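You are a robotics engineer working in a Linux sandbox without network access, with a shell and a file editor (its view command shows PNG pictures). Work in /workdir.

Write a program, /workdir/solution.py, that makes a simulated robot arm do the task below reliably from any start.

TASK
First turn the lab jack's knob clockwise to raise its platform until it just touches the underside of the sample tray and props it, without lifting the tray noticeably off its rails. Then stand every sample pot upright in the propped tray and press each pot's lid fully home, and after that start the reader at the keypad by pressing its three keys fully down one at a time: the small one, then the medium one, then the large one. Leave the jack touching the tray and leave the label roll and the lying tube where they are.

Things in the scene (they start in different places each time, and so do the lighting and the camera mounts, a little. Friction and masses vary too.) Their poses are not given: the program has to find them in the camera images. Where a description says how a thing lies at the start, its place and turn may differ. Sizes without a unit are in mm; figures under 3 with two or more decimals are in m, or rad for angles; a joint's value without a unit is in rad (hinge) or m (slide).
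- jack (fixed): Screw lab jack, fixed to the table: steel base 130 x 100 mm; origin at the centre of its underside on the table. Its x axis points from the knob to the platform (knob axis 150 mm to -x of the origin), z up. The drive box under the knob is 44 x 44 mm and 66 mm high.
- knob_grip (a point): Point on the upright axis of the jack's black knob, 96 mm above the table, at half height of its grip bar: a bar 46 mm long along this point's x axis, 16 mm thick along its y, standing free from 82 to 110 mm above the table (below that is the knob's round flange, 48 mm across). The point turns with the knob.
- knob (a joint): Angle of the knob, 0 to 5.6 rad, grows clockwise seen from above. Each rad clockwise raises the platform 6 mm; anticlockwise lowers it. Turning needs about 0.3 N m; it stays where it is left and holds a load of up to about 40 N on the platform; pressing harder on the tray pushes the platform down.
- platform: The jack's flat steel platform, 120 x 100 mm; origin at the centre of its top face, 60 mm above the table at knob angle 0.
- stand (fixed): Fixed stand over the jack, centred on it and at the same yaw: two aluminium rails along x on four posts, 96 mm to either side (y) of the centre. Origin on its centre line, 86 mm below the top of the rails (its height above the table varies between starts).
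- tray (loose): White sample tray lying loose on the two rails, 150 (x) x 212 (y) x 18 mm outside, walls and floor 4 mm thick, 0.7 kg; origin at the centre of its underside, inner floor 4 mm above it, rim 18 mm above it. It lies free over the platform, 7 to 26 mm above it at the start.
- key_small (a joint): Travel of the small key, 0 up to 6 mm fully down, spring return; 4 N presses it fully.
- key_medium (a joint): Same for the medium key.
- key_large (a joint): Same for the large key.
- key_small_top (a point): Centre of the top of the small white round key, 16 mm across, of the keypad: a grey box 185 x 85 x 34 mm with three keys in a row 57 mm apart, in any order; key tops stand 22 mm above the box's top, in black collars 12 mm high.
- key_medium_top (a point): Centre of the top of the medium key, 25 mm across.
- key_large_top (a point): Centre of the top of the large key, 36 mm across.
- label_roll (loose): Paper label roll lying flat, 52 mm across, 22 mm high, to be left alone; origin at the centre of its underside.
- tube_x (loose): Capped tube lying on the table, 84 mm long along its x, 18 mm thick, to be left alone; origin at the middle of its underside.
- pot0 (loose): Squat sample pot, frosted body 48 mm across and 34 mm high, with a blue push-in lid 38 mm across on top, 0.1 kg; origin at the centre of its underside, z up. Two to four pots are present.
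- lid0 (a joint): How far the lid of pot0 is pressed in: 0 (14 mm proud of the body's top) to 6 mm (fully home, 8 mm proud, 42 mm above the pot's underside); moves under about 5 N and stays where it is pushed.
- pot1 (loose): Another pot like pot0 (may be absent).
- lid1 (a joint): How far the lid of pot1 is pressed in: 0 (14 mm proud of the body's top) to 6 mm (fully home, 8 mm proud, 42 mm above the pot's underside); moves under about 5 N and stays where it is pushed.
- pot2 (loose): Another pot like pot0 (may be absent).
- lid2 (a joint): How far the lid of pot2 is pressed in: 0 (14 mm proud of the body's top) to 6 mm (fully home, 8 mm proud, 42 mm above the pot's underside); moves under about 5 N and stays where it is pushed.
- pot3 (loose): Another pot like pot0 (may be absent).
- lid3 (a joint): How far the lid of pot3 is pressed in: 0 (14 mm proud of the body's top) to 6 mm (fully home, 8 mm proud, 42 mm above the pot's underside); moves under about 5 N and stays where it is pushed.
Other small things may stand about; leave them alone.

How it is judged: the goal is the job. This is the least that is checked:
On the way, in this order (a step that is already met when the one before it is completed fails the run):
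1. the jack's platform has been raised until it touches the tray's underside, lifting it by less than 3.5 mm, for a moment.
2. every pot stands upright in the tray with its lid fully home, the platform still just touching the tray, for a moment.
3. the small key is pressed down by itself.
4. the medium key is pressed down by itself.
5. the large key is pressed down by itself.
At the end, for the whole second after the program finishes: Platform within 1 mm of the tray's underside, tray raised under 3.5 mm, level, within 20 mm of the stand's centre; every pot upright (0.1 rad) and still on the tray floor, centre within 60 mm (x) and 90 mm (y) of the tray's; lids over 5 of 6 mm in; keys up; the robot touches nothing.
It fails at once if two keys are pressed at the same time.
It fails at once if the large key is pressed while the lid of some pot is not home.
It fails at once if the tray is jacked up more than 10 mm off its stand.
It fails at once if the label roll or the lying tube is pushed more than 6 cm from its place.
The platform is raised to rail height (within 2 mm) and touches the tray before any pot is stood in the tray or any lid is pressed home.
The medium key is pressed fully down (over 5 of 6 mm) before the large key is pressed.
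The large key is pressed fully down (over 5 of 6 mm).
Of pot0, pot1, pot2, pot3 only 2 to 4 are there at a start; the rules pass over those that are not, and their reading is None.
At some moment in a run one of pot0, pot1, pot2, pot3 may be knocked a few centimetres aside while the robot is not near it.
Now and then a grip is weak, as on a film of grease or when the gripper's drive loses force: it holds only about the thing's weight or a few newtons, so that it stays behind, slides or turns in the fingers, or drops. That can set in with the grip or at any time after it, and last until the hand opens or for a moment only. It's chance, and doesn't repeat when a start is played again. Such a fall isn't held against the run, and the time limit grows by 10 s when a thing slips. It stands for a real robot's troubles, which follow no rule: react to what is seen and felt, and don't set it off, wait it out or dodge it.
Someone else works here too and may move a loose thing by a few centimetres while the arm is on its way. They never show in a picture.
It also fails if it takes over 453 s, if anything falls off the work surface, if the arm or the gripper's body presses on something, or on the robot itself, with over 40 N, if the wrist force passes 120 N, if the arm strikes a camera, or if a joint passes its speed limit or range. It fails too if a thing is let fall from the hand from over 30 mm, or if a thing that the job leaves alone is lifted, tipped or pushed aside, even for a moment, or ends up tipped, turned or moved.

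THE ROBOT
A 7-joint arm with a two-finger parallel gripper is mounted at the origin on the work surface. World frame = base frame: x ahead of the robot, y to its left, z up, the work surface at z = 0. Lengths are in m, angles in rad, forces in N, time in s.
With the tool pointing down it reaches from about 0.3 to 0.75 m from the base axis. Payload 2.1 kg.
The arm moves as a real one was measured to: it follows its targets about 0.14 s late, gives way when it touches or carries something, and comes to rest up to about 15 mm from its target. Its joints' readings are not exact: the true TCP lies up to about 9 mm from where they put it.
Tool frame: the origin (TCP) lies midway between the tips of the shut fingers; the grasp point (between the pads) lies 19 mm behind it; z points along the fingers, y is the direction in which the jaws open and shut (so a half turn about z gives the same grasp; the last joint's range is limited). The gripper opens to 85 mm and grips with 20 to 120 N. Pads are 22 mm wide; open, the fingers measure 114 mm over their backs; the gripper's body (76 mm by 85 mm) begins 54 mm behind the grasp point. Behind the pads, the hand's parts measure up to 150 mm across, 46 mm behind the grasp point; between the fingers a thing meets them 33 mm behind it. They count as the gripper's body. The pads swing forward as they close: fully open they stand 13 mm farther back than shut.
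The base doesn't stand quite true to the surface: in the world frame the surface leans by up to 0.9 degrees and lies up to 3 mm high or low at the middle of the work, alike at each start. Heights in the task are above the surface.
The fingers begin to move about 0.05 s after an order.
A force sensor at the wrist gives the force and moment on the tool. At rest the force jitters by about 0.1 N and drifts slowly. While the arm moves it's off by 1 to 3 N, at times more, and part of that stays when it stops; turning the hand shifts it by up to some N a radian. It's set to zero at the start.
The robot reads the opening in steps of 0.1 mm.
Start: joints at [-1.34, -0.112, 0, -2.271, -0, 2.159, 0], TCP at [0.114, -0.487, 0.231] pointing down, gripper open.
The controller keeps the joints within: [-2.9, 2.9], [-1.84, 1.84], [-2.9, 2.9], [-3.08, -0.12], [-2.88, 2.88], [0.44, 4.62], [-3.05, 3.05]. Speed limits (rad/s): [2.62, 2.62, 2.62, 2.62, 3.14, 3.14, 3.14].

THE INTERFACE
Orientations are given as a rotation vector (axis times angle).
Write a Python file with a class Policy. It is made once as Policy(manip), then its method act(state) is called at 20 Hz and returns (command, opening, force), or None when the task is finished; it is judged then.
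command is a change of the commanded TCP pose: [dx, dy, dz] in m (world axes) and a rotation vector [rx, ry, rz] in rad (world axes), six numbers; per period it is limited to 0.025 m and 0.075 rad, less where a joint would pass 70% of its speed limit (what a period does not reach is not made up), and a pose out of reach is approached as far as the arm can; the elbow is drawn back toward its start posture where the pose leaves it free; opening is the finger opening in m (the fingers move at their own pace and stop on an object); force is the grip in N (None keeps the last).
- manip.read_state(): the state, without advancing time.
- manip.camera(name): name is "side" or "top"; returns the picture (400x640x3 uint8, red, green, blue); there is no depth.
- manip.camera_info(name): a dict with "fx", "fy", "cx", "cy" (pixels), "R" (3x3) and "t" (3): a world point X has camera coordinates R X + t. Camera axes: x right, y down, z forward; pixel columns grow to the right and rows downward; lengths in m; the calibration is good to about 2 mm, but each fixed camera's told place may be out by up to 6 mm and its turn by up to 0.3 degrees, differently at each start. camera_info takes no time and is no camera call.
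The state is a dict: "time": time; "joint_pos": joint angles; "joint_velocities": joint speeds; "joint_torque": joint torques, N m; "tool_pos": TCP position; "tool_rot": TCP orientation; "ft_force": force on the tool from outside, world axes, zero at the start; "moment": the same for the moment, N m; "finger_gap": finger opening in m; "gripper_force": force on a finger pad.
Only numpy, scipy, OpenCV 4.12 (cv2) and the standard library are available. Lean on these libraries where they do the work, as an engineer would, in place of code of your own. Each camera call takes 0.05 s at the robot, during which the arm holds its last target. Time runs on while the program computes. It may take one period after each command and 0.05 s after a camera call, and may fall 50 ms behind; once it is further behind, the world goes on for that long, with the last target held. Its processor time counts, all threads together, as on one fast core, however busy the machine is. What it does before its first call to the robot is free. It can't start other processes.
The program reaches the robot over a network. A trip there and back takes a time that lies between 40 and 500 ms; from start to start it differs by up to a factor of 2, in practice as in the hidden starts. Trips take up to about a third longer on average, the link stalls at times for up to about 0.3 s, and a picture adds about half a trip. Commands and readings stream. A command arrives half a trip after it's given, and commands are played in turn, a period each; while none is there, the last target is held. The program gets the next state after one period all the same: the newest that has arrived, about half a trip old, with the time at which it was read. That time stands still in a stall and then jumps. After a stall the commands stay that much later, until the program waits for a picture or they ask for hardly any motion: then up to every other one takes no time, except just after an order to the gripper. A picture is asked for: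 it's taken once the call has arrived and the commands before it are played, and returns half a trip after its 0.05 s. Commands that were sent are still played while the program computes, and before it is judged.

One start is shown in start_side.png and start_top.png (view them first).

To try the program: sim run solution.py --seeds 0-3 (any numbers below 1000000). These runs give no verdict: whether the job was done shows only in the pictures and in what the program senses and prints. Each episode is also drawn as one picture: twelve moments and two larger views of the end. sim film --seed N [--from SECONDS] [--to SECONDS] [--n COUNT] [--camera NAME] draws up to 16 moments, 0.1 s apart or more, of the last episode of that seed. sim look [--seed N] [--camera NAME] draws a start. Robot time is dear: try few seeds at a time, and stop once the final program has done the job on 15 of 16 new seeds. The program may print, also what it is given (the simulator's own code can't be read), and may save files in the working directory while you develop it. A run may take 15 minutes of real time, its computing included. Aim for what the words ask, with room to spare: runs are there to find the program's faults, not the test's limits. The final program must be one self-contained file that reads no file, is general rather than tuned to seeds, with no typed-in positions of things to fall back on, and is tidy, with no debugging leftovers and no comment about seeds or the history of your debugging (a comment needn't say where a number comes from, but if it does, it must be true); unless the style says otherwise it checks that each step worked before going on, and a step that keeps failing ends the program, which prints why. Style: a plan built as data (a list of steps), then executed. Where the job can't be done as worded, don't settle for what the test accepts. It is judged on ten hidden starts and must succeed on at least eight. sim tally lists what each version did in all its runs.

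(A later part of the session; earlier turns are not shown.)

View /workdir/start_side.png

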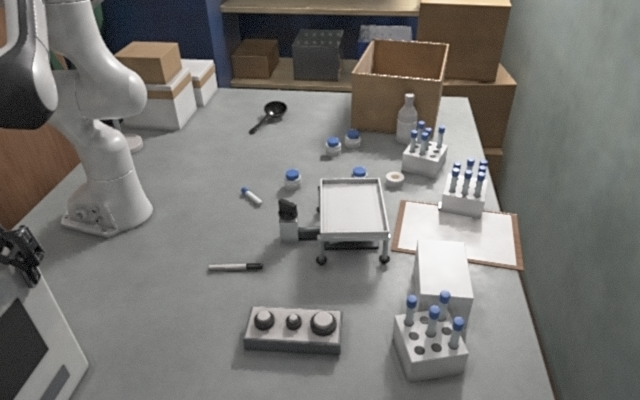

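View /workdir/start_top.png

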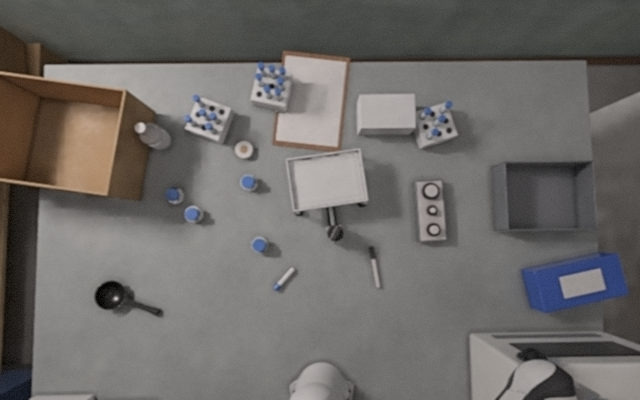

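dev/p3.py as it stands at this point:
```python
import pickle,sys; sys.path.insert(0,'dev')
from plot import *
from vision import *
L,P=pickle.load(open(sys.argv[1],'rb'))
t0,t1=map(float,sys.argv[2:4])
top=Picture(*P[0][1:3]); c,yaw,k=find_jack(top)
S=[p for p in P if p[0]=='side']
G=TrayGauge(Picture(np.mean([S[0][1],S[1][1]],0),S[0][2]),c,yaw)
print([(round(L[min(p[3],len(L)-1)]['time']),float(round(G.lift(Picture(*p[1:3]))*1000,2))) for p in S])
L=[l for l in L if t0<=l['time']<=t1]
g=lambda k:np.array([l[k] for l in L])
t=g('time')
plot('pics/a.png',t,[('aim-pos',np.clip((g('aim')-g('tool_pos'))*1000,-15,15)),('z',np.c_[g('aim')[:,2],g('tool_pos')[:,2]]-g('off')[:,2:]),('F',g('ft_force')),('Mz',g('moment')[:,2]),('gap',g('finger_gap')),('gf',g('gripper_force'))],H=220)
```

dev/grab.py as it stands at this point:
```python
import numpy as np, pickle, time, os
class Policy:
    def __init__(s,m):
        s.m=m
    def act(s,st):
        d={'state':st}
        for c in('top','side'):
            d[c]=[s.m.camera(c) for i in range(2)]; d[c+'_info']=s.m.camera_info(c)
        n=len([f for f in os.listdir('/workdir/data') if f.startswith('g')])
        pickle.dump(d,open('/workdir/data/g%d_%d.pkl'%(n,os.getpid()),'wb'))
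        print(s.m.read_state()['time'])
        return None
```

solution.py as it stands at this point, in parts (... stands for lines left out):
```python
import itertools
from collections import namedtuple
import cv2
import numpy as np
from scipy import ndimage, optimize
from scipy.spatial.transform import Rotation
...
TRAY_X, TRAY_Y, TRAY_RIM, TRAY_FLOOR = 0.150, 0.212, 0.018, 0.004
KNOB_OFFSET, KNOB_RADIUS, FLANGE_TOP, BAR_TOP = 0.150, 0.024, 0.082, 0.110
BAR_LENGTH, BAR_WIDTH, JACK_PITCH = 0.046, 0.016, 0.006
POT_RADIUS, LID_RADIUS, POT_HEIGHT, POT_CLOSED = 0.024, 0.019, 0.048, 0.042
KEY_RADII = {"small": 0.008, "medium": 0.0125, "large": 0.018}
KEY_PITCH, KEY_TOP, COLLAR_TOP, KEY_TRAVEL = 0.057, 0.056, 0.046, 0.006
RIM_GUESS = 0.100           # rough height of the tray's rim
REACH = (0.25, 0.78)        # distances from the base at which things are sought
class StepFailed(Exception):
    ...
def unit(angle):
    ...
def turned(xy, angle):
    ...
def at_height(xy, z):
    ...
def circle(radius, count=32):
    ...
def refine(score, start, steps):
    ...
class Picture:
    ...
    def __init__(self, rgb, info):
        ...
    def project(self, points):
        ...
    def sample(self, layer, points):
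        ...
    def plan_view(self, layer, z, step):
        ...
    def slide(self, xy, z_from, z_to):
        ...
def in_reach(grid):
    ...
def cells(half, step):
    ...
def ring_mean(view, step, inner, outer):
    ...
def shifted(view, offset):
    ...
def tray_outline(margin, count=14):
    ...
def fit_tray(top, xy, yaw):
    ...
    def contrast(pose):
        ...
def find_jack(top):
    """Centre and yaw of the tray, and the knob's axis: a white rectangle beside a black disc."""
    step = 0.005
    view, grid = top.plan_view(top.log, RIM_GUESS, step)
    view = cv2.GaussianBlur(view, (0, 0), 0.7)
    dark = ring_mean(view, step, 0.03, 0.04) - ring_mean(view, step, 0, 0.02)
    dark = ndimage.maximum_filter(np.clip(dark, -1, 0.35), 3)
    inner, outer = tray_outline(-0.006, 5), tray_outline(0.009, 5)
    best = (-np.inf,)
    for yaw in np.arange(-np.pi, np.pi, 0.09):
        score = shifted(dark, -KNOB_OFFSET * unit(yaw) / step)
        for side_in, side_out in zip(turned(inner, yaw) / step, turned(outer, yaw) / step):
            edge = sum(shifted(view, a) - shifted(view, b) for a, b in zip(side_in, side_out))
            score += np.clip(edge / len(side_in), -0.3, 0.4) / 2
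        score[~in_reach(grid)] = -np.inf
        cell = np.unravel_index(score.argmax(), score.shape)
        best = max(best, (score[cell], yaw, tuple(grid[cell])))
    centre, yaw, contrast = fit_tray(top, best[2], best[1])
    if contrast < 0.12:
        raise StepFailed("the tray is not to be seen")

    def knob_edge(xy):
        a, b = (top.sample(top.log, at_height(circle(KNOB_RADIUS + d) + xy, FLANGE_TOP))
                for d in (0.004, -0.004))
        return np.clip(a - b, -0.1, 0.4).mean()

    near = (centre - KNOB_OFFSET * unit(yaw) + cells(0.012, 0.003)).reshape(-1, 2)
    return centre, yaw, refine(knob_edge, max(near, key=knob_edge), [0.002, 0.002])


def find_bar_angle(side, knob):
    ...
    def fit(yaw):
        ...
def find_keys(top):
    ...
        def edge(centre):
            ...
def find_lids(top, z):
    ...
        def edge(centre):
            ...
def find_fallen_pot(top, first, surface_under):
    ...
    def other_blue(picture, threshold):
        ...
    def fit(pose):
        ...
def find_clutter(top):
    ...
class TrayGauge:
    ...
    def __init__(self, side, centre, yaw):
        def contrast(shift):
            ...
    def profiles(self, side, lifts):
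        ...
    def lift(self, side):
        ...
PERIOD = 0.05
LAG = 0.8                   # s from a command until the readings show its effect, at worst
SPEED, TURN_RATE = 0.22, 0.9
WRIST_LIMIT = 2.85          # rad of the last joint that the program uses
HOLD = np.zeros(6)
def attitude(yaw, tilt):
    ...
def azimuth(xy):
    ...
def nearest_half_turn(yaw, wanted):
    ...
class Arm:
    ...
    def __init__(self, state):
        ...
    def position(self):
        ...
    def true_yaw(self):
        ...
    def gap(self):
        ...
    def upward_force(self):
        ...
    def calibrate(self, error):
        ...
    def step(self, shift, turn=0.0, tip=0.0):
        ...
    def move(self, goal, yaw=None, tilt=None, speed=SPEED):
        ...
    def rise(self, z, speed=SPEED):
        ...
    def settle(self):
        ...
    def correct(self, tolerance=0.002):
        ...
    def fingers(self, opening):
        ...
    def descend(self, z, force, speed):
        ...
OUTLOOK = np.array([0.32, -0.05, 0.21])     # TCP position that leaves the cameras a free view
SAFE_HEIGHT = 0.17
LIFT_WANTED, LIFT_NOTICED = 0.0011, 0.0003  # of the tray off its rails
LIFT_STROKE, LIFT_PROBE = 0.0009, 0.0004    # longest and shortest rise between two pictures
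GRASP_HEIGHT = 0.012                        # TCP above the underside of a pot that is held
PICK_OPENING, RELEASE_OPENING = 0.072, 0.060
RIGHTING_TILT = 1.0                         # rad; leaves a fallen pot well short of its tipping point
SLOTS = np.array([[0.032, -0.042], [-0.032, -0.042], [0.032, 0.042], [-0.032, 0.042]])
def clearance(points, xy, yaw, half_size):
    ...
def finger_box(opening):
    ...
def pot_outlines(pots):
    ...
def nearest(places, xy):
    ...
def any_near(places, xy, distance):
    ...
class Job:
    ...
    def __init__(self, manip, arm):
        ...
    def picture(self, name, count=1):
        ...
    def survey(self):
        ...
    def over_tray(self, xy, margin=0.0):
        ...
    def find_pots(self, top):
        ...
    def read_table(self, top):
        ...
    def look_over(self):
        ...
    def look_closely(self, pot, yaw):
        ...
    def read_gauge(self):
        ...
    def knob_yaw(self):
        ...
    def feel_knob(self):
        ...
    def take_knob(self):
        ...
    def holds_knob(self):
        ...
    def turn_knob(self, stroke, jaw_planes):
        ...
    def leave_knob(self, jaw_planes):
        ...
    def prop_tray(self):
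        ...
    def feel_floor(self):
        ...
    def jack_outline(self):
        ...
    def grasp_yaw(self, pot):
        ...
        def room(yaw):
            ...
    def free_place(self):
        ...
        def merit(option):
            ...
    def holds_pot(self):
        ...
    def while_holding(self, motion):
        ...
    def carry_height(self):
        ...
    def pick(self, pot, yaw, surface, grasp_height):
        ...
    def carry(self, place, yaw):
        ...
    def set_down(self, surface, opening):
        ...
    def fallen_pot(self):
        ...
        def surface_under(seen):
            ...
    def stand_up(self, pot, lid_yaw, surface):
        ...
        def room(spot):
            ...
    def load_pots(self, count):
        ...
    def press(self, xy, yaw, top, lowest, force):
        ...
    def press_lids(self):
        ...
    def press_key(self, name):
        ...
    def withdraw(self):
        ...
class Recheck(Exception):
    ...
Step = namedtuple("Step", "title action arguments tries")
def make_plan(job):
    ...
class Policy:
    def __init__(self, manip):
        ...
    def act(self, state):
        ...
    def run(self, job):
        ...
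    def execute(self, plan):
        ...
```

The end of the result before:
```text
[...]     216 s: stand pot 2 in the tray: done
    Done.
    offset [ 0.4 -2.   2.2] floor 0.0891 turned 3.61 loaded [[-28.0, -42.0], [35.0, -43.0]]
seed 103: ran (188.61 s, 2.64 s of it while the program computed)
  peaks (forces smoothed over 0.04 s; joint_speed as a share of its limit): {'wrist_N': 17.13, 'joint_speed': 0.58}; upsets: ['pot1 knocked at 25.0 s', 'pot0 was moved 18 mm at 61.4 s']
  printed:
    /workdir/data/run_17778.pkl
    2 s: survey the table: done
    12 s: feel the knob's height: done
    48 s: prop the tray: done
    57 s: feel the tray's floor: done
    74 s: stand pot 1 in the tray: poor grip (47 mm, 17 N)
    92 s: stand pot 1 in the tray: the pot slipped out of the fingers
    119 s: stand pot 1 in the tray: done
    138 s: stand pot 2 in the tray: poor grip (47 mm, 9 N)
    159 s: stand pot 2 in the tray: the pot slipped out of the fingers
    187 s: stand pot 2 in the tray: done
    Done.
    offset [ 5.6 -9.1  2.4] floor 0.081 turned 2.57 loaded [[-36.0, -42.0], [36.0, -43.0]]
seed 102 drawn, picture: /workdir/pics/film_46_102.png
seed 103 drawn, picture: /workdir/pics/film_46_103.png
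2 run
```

```bash
cd /workdir; python3 dev/p3.py data/run_17777.pkl 135 190 >/dev/null; sim film --seed 102 --from 164 --to 186 --n 16 --camera side
```

View /workdir/pics/a.png

View /workdir/pics/part_2_102.png

```text
picture: /workdir/pics/part_2_102.png
```

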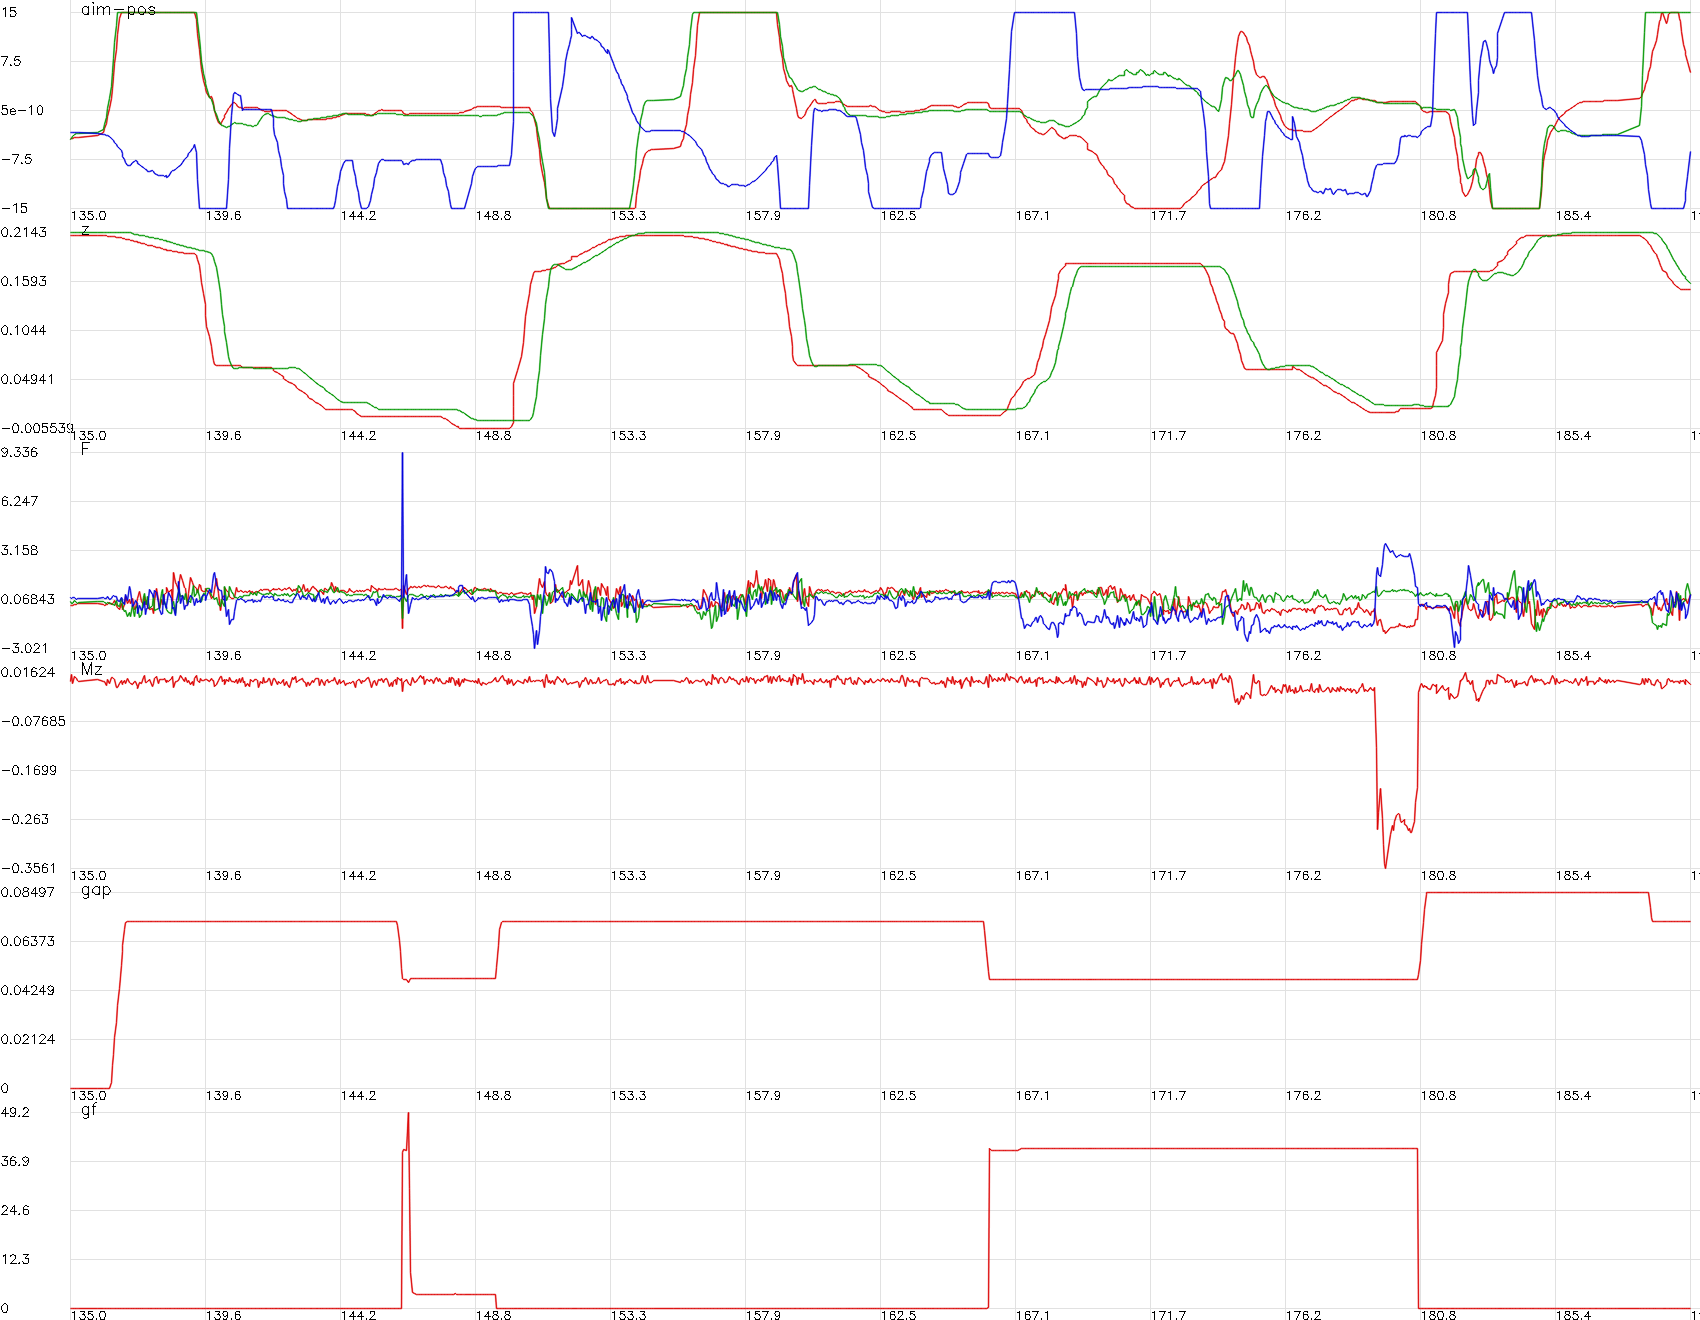

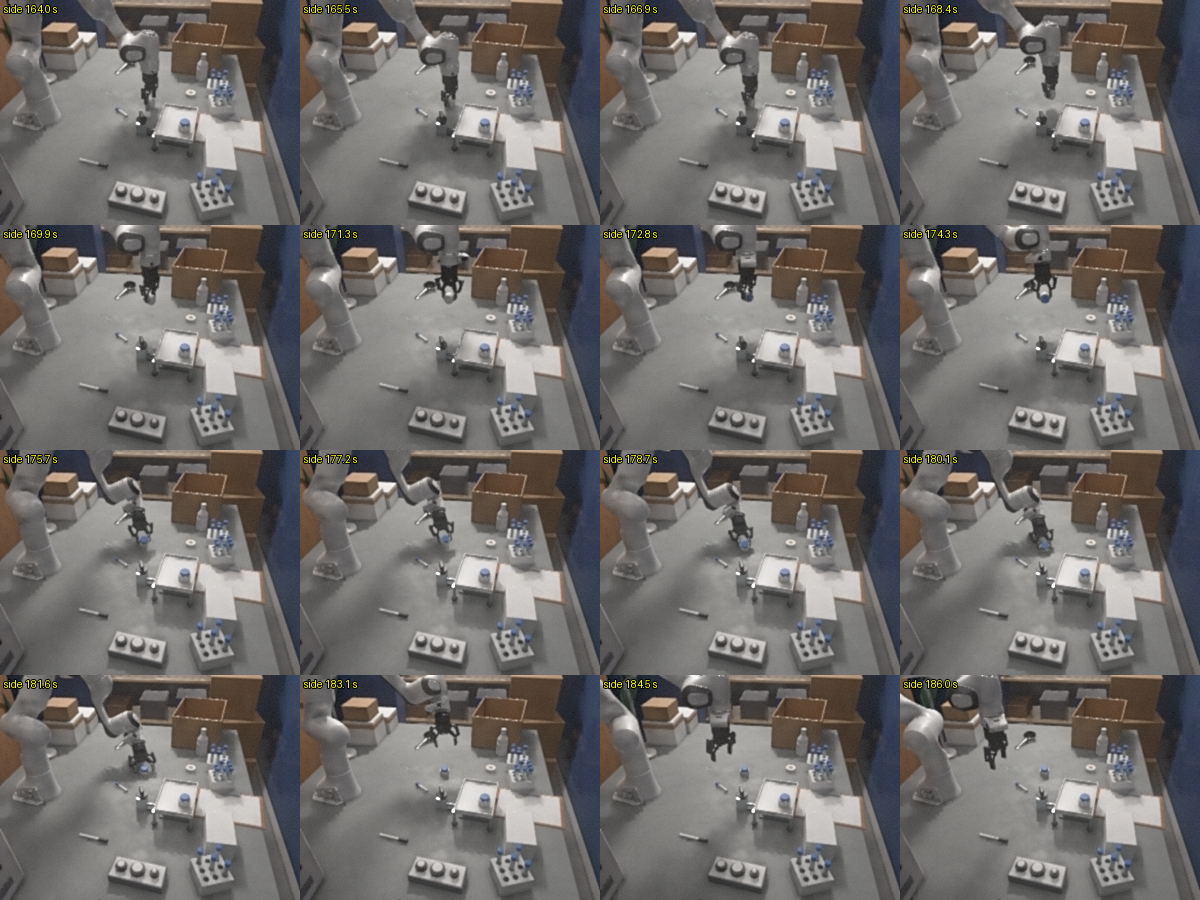

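```bash
cd /workdir; cat > dev/p10.py <<'E'
import pickle,sys; sys.path.insert(0,'.')
from solution import *
for fn in sys.argv[1:]:
  L,P=pickle.load(open(fn,'rb'))
  z=np.array([l['tool_pos'][2]-l['off'][2] for l in L]); F=np.array([l['ft_force'][2] for l in L]); gap=np.array([l['finger_gap'] for l in L]); t=np.array([l['time'] for l in L])
  lab,n=ndimage.label((F>7)&(gap<.003)); out=[]
  for k in range(1,n+1):
    i=np.nonzero(lab==k)[0]
    if len(i)<8: continue
    j=i[len(i)//2]; f0=np.median(F[j-90:j-70]); a=np.nonzero(F[:j]-f0<1.5)[0][-1]
    out.append((round(z[j]*1000,1),round((z[a]-z[j])*1000,1),round(F[j]-f0)))
  print(fn,np.array(out).tolist())
E
python3 dev/p10.py $(ls -tr data/run_*.pkl)
mkdir -p data/more; sed -i "s#'/workdir/data/g%d_%d.pkl'%(n,os.getpid())#'/workdir/data/more/g%d_%d.pkl'%(time.time()*1000,os.getpid())#; s/range(2)/range(1)/" dev/grab.py; sim run dev/grab.py --seeds 200-259 | tail -1; ls data/more | wc -l
cat > dev/tv2.py <<'E'
import pickle,glob,sys; sys.path.insert(0,'.')
import solution as S
from solution import *
src=open('solution.py').read().replace("    lids = []\n","    lids = []; global SC; pk=(score == ndimage.maximum_filter(score, 17))&in_reach(grid); SC=(score[found].min(),score[pk&~found].max())\n").replace("    if contrast < 0.12","    global CT; CT=contrast\n    if contrast < 0.12")
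exec(src)
for fn in sorted(glob.glob('data/more/*')):
    d=pickle.load(open(fn,'rb'))
    class M:
        def camera(s,n): return d[n][0]
        def camera_info(s,n): return d[n+'_info']
    j=Job(M(),Arm(d['state']))
    try: list(j.survey())
    except StepFailed as e: print(fn,e); continue
    K=np.array(list(j.keys.values())); sp=sorted(np.linalg.norm(a-b) for a,b in itertools.combinations(K,2))
    print(j.tray.round(2),'%5.2f ct %.2f'%(j.tray_yaw,CT),(turned(j.knob-j.tray,-j.tray_yaw)*1000).round(),'bar %5.2f'%(j.tray_yaw-j.bar_yaw),K.mean(0).round(2),np.round(np.array(sp)*1000),j.pot_count,np.round(SC,2),[round(j.grasp_yaw(p)[1]*1000) for p in j.waiting],'rmax %.2f'%max(np.linalg.norm(p) for p in j.waiting))
E
python3 dev/tv2.py
```

```text
data/run_8097.pkl [[112.1, 0.2, 9.0], [125.1, 5.0, 14.0], [125.0, 6.1, 13.0], [124.9, 5.5, 11.0], [49.1, 5.7, 11.0], [49.4, 4.8, 13.0], [49.6, 5.4, 12.0]]
data/run_8098.pkl [[112.2, 1.4, 8.0], [128.9, 5.7, 14.0], [129.0, 6.4, 13.0], [128.7, 4.7, 11.0], [128.8, 6.3, 11.0], [49.3, 5.3, 11.0], [50.0, 5.3, 11.0], [49.8, 5.5, 11.0]]
data/run_13016.pkl [[124.1, 6.2, 12.0], [123.9, 6.2, 11.0], [49.7, 4.4, 11.0], [49.3, 4.9, 10.0], [49.5, 4.7, 11.0]]
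data/run_13015.pkl [[118.6, 6.3, 9.0], [118.8, 6.1, 9.0], [118.2, 5.1, 12.0], [118.3, 6.1, 12.0], [49.1, 5.3, 11.0], [49.6, 5.5, 12.0], [49.5, 5.8, 10.0]]
data/run_18786.pkl [[112.7, 0.2, 8.0], [128.1, 6.3, 13.0], [128.0, 6.0, 8.0], [49.2, 6.0, 12.0], [49.0, 5.9, 11.0], [48.8, 5.4, 11.0]]
data/run_18787.pkl [[127.9, 6.2, 12.0], [128.0, 6.4, 13.0], [127.6, 6.5, 12.0], [127.8, 5.1, 10.0], [49.1, 4.9, 10.0], [49.4, 5.3, 10.0], [49.8, 5.5, 11.0]]
data/run_18788.pkl [[112.2, 0.7, 9.0], [126.8, 7.7, 11.0], [126.9, 5.8, 12.0], [126.5, 5.7, 12.0], [126.6, 5.5, 12.0], [49.0, 5.8, 12.0], [49.2, 5.6, 12.0], [49.5, 5.9, 12.0]]
data/run_18789.pkl [[112.0, 0.4, 9.0], [128.4, 4.9, 12.0], [128.3, 5.2, 12.0], [128.1, 5.8, 12.0], [128.0, 5.0, 12.0], [49.6, 5.9, 11.0], [49.9, 5.7, 12.0], [50.2, 5.6, 12.0]]
data/run_28497.pkl [[112.3, 0.3, 9.0], [129.4, 5.5, 11.0], [129.0, 5.3, 12.0], [48.9, 5.8, 10.0], [48.9, 5.6, 10.0], [49.2, 4.9, 10.0]]
data/run_28496.pkl [[132.0, 5.0, 12.0], [131.7, 5.0, 12.0], [131.9, 4.7, 10.0], [49.2, 5.3, 11.0], [49.6, 5.4, 11.0], [49.4, 5.0, 11.0]]
data/run_28499.pkl [[112.1, 0.7, 11.0], [125.8, 5.4, 10.0], [125.9, 5.3, 12.0], [125.5, 6.0, 11.0], [125.6, 6.1, 11.0], [49.5, 5.4, 11.0], [49.4, 5.7, 10.0], [49.2, 5.3, 10.0]]
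data/run_28495.pkl [[112.0, 0.7, 9.0], [129.6, 4.7, 12.0], [129.5, 5.3, 13.0], [129.3, 6.1, 13.0], [129.2, 5.2, 13.0], [49.6, 5.6, 11.0], [49.9, 5.8, 11.0], [50.2, 5.4, 12.0]]
data/run_5240.pkl [[112.4, 0.2, 7.0], [122.8, 5.4, 12.0], [122.5, 6.0, 12.0], [49.5, 5.8, 11.0], [49.1, 5.6, 10.0], [49.3, 5.0, 10.0]]
data/run_5235.pkl [[112.2, 0.4, 8.0], [130.9, 5.0, 11.0], [130.6, 6.0, 12.0], [49.3, 5.6, 10.0], [49.8, 5.4, 11.0], [49.6, 5.6, 11.0]]
data/run_5237.pkl [[130.5, 4.9, 12.0], [130.4, 6.0, 12.0], [130.2, 7.4, 12.0], [49.7, 5.6, 12.0], [49.5, 5.6, 10.0], [50.0, 5.0, 11.0]]
data/run_5236.pkl [[129.4, 6.9, 12.0], [129.6, 6.0, 11.0], [129.1, 7.0, 12.0], [129.3, 5.2, 12.0], [49.3, 5.5, 12.0], [49.6, 5.8, 12.0], [49.2, 5.6, 10.0]]
data/run_15452.pkl []
data/run_17778.pkl [[112.4, 0.2, 7.0]]
data/run_17777.pkl [[112.2, 0.2, 8.0]]
60 run
60
[ 0.62 -0.  ]  0.08 ct 0.40 [-147.   -4.] bar  0.46 [ 0.51 -0.33] [ 56.  57. 113.] 2 [0.38 0.12] [20, 20] rmax 0.57
[ 0.59 -0.1 ] -0.12 ct 0.34 [-152.   -6.] bar  0.61 [ 0.46 -0.38] [ 56.  57. 113.] 4 [0.35 0.09] [20, 20, 20, 20] rmax 0.63
[ 0.61 -0.03]  0.04 ct 0.34 [-151.   -3.] bar  0.07 [ 0.49 -0.34] [ 56.  57. 112.] 2 [0.38 0.1 ] [20, 20] rmax 0.71
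[ 0.61 -0.  ] -0.13 ct 0.37 [-148.   -2.] bar  0.04 [ 0.5  -0.31] [ 57.  57. 113.] 3 [0.28 0.09] [20, 20, 20] rmax 0.69
[ 0.6  -0.04] -0.13 ct 0.41 [-151.   -5.] bar  0.04 [ 0.5  -0.36] [ 56.  57. 113.] 4 [0.37 0.1 ] [20, 20, 20, 20] rmax 0.69
[ 0.59 -0.03] -0.13 ct 0.37 [-149.   -4.] bar  0.47 [ 0.45 -0.33] [ 56.  56. 112.] 2 [0.37 0.1 ] [20, 20] rmax 0.58
[ 0.61 -0.07] -0.06 ct 0.39 [-149.   -1.] bar  0.82 [ 0.49 -0.38] [ 56.  57. 113.] 4 [0.33 0.11] [20, 20, 20, 20] rmax 0.67
[ 0.62 -0.07]  0.04 ct 0.37 [-150.   -4.] bar  0.56 [ 0.52 -0.39] [ 57.  57. 113.] 3 [0.4  0.11] [20, 20, 20] rmax 0.70
[0.63 0.03]  0.03 ct 0.38 [-148.    3.] bar -0.15 [ 0.52 -0.28] [ 56.  56. 112.] 3 [0.37 0.09] [20, 20, 20] rmax 0.71
[ 0.61 -0.04] -0.18 ct 0.32 [-150.    4.] bar  0.06 [ 0.52 -0.33] [ 56.  56. 112.] 3 [0.38 0.09] [20, 20, 20] rmax 0.65
[ 0.62 -0.05]  0.04 ct 0.38 [-147.   -4.] bar  0.50 [ 0.52 -0.35] [ 56.  57. 113.] 3 [0.31 0.1 ] [20, 20, 20] rmax 0.66
[0.62 0.01]  0.06 ct 0.33 [-152.   -1.] bar  0.79 [ 0.49 -0.31] [ 56.  56. 113.] 4 [0.34 0.1 ] [20, 20, 20, 20] rmax 0.71
[ 0.62 -0.07]  0.13 ct 0.31 [-150.    2.] bar  0.59 [ 0.51 -0.35] [ 56.  57. 113.] 4 [0.3  0.08] [20, 20, 20, 20] rmax 0.71
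[ 0.58 -0.04] -0.03 ct 0.33 [-151.    4.] bar  0.36 [ 0.46 -0.35] [ 56.  56. 113.] 4 [0.3  0.11] [20, 20, 20, 20] rmax 0.71
[ 0.57 -0.  ]  0.15 ct 0.30 [-150.   -4.] bar  0.74 [ 0.48 -0.31] [ 56.  56. 113.] 3 [0.31 0.07] [20, 20, 20] rmax 0.64
[ 0.6  -0.09]  0.13 ct 0.39 [-153.   -2.] bar  0.16 [ 0.47 -0.34] [ 56.  57. 113.] 2 [0.3  0.11] [20, 20] rmax 0.66
[ 0.61 -0.05]  0.08 ct 0.39 [-152.    3.] bar  0.74 [ 0.51 -0.37] [ 56.  56. 112.] 4 [0.32 0.09] [20, 20, 20, 20] rmax 0.64
[ 0.64 -0.08]  0.04 ct 0.38 [-148.   -0.] bar  0.63 [ 0.5  -0.39] [ 56.  57. 113.] 3 [0.37 0.09] [20, 20, 20] rmax 0.68
[ 0.65 -0.05]  0.05 ct 0.33 [-150.   -1.] bar  0.15 [ 0.52 -0.35] [ 56.  57. 113.] 2 [0.37 0.1 ] [20, 20] rmax 0.69
[ 0.62 -0.01]  0.18 ct 0.28 [-148.   -4.] bar  0.21 [ 0.52 -0.29] [ 56.  56. 112.] 3 [0.32 0.2 ] [20, 20, 20] rmax 0.62
[ 0.62 -0.04]  0.16 ct 0.30 [-151.   -1.] bar  0.75 [ 0.48 -0.3 ] [ 56.  56. 112.] 2 [0.34 0.09] [20, 20] rmax 0.65
[ 0.57 -0.01]  0.07 ct 0.31 [-149.    0.] bar  0.31 [ 0.49 -0.29] [ 56.  57. 113.] 3 [0.33 0.1 ] [20, 20, 20] rmax 0.61
[0.65 0.  ]  0.13 ct 0.29 [-148.   -5.] bar  0.37 [ 0.55 -0.31] [ 56.  56. 113.] 2 [0.28 0.07] [20, 20] rmax 0.54
[0.59 0.01] -0.06 ct 0.40 [-149.   -0.] bar  0.88 [ 0.45 -0.28] [ 57.  57. 114.] 4 [0.32 0.09] [20, 20, 20, 20] rmax 0.69
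[ 0.6  -0.06] -0.14 ct 0.32 [-148.    4.] bar  0.38 [ 0.51 -0.34] [ 56.  56. 112.] 4 [0.32 0.08] [20, 20, 20, 20] rmax 0.67
[ 0.59 -0.06] -0.13 ct 0.37 [-150.   -6.] bar  0.25 [ 0.47 -0.37] [ 56.  56. 112.] 4 [0.35 0.1 ] [20, 20, 20, 20] rmax 0.68
[ 0.6  -0.02]  0.14 ct 0.34 [-151.   -1.] bar  0.73 [ 0.48 -0.34] [ 56.  57. 113.] 2 [0.35 0.11] [20, 20] rmax 0.63
[0.56 0.01] -0.04 ct 0.38 [-147.    4.] bar  0.49 [ 0.46 -0.3 ] [ 56.  57. 113.] 2 [0.35 0.09] [20, 20] rmax 0.67
[0.62 0.  ] -0.09 ct 0.37 [-147.   -2.] bar  0.57 [ 0.52 -0.3 ] [ 56.  57. 113.] 4 [0.35 0.09] [20, 20, 20, 20] rmax 0.65
[ 0.62 -0.04] -0.09 ct 0.31 [-149.   -5.] bar  0.57 [ 0.51 -0.38] [ 56.  56. 112.] 3 [0.36 0.08] [20, 20, 20] rmax 0.62
[0.65 0.02]  0.18 ct 0.28 [-151.   -7.] bar  0.77 [ 0.55 -0.3 ] [ 56.  56. 112.] 2 [0.41 0.1 ] [20, 20] rmax 0.62
[0.58 0.04] -0.03 ct 0.40 [-153.    3.] bar  0.35 [ 0.49 -0.29] [ 56.  56. 112.] 4 [0.36 0.1 ] [20, 20, 20, 20] rmax 0.72
[ 0.63 -0.03] -0.09 ct 0.34 [-150.    2.] bar  0.36 [ 0.52 -0.33] [ 56.  57. 113.] 2 [0.34 0.1 ] [20, 20] rmax 0.65
[0.61 0.02] -0.01 ct 0.39 [-148.    0.] bar  0.65 [ 0.54 -0.3 ] [ 56.  56. 112.] 2 [0.36 0.08] [20, 20] rmax 0.51
[ 0.65 -0.05] -0.07 ct 0.31 [-150.    1.] bar  0.10 [ 0.51 -0.35] [ 56.  57. 113.] 3 [0.28 0.1 ] [20, 20, 20] rmax 0.70
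[ 0.57 -0.07] -0.16 ct 0.33 [-151.   -2.] bar  0.85 [ 0.49 -0.34] [ 57.  57. 114.] 4 [0.33 0.08] [20, 20, 20, 20] rmax 0.69
[ 0.63 -0.12]  0.09 ct 0.38 [-147.   -5.] bar  0.19 [ 0.53 -0.4 ] [ 56.  56. 112.] 2 [0.35 0.1 ] [20, 20] rmax 0.71
[ 0.6  -0.04]  0.10 ct 0.39 [-149.   -5.] bar  0.13 [ 0.5 -0.3] [ 56.  56. 112.] 3 [0.37 0.1 ] [20, 20, 20] rmax 0.71
[0.6  0.03]  0.03 ct 0.42 [-151.   -1.] bar  0.83 [ 0.5  -0.33] [ 56.  56. 112.] 2 [0.37 0.13] [20, 20] rmax 0.66
[ 0.6  -0.09] -0.06 ct 0.40 [-152.   -5.] bar  0.05 [ 0.53 -0.39] [ 57.  57. 114.] 2 [0.39 0.09] [20, 20] rmax 0.66
[ 0.61 -0.06] -0.04 ct 0.37 [-152.   -2.] bar  0.76 [ 0.47 -0.32] [ 56.  57. 113.] 2 [0.35 0.09] [20, 20] rmax 0.68
[ 0.57 -0.07] -0.02 ct 0.38 [-150.    3.] bar  0.57 [ 0.48 -0.35] [ 56.  56. 112.] 4 [0.35 0.08] [20, 20, 20, 20] rmax 0.65
[0.66 0.03] -0.16 ct 0.30 [-149.   -3.] bar  0.65 [ 0.58 -0.31] [ 56.  57. 113.] 4 [0.29 0.1 ] [20, 20, 20, 20] rmax 0.66
[ 0.62 -0.02]  0.19 ct 0.32 [-150.   -0.] bar  0.71 [ 0.53 -0.38] [ 56.  56. 112.] 4 [0.35 0.08] [20, 20, 20, 20] rmax 0.64
[ 0.6 -0.1]  0.06 ct 0.38 [-151.   -3.] bar  0.45 [ 0.52 -0.39] [ 56.  56. 113.] 3 [0.33 0.09] [20, 20, 20] rmax 0.63
[ 0.65 -0.06] -0.16 ct 0.32 [-148.   -0.] bar  0.64 [ 0.56 -0.36] [ 56.  57. 113.] 3 [0.33 0.1 ] [20, 20, 20] rmax 0.64
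[ 0.59 -0.11]  0.07 ct 0.40 [-147.   -1.] bar  0.81 [ 0.51 -0.38] [ 56.  56. 112.] 4 [0.38 0.11] [20, 20, 20, 20] rmax 0.65
[ 0.6  -0.08]  0.03 ct 0.42 [-147.   -0.] bar  0.69 [ 0.46 -0.41] [ 56.  57. 113.] 2 [0.37 0.11] [20, 20] rmax 0.66
[ 0.59 -0.  ]  0.11 ct 0.32 [-151.    2.] bar  0.28 [ 0.48 -0.33] [ 56.  57. 113.] 2 [0.35 0.08] [20, 20] rmax 0.61
[ 0.63 -0.02] -0.18 ct 0.32 [-145.   -1.] bar  0.20 [ 0.51 -0.36] [ 56.  56. 113.] 3 [0.28 0.1 ] [20, 20, 20] rmax 0.60
[ 0.65 -0.06] -0.13 ct 0.31 [-151.   -1.] bar -0.02 [ 0.55 -0.37] [ 56.  56. 113.] 3 [0.34 0.08] [20, 20, 20] rmax 0.66
[ 0.61 -0.01] -0.04 ct 0.35 [-149.    2.] bar  0.34 [ 0.5  -0.36] [ 56.  57. 113.] 3 [0.4  0.11] [20, 20, 20] rmax 0.60
[ 0.63 -0.08]  0.05 ct 0.31 [-146.    1.] bar  0.78 [ 0.54 -0.37] [ 56.  56. 113.] 2 [0.38 0.12] [20, 20] rmax 0.69
[ 0.59 -0.03]  0.06 ct 0.32 [-147.   -4.] bar  0.66 [ 0.51 -0.34] [ 56.  57. 113.] 4 [0.35 0.08] [20, 20, 20, 20] rmax 0.67
[ 0.59 -0.1 ] -0.14 ct 0.36 [-151.    0.] bar  0.59 [ 0.47 -0.39] [ 57.  57. 114.] 4 [0.29 0.1 ] [20, 20, 20, 20] rmax 0.68
[ 0.61 -0.1 ]  0.04 ct 0.38 [-148.    1.] bar  0.42 [ 0.49 -0.41] [ 56.  57. 113.] 4 [0.27 0.11] [20, 20, 20, 20] rmax 0.70
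[0.62 0.02] -0.01 ct 0.38 [-152.   -3.] bar  0.58 [ 0.5  -0.34] [ 56.  56. 112.] 3 [0.32 0.11] [20, 20, 20] rmax 0.62
[ 0.57 -0.01] -0.17 ct 0.34 [-150.   -6.] bar  0.77 [ 0.46 -0.34] [ 56.  57. 113.] 3 [0.38 0.12] [20, 20, 20] rmax 0.65
[0.64 0.  ]  0.18 ct 0.28 [-155.    2.] bar  0.84 [ 0.52 -0.35] [ 56.  57. 113.] 2 [0.39 0.09] [20, 19] rmax 0.57
[ 0.61 -0.03]  0.07 ct 0.36 [-149.    1.] bar  0.52 [ 0.49 -0.35] [ 56.  56. 112.] 2 [0.36 0.1 ] [20, 20] rmax 0.69
```

```bash
cd /workdir; cat > dev/tv3.py <<'E'
import pickle,glob,sys; sys.path.insert(0,'.')
from solution import *
F=sorted(glob.glob('data/more/*')); ims=[]
for fn in [F[19],F[55],F[58],'data/s7.pkl']:
    d=pickle.load(open(fn,'rb'))
    class M:
        def camera(s,n): return d[n][0]
        def camera_info(s,n): return d[n+'_info']
    j=Job(M(),Arm(d['state'])); list(j.survey())
    im=cv2.resize(d['top'][0][...,::-1],None,fx=3,fy=3,interpolation=cv2.INTER_CUBIC)
    for u in j.top.project(at_height(j.clutter,.012))[::3]: cv2.circle(im,tuple(((u+.5)*3).astype(int)),0,(0,0,255))
    for p in j.waiting:
        y=j.grasp_yaw(p)[0]; b=turned(np.array([[1,1],[1,-1],[-1,-1],[-1,1]])*finger_box(.072),y)+p
        cv2.polylines(im,[((j.top.project(at_height(b,.02))+.5)*3).astype(np.int32)],True,(0,255,0))
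    ims.append(im[250:900,300:1150])
cv2.imwrite('pics/b.png',np.vstack([np.hstack(ims[:2]),np.hstack(ims[2:])]))
E
python3 dev/tv3.py
```

View /workdir/pics/b.png

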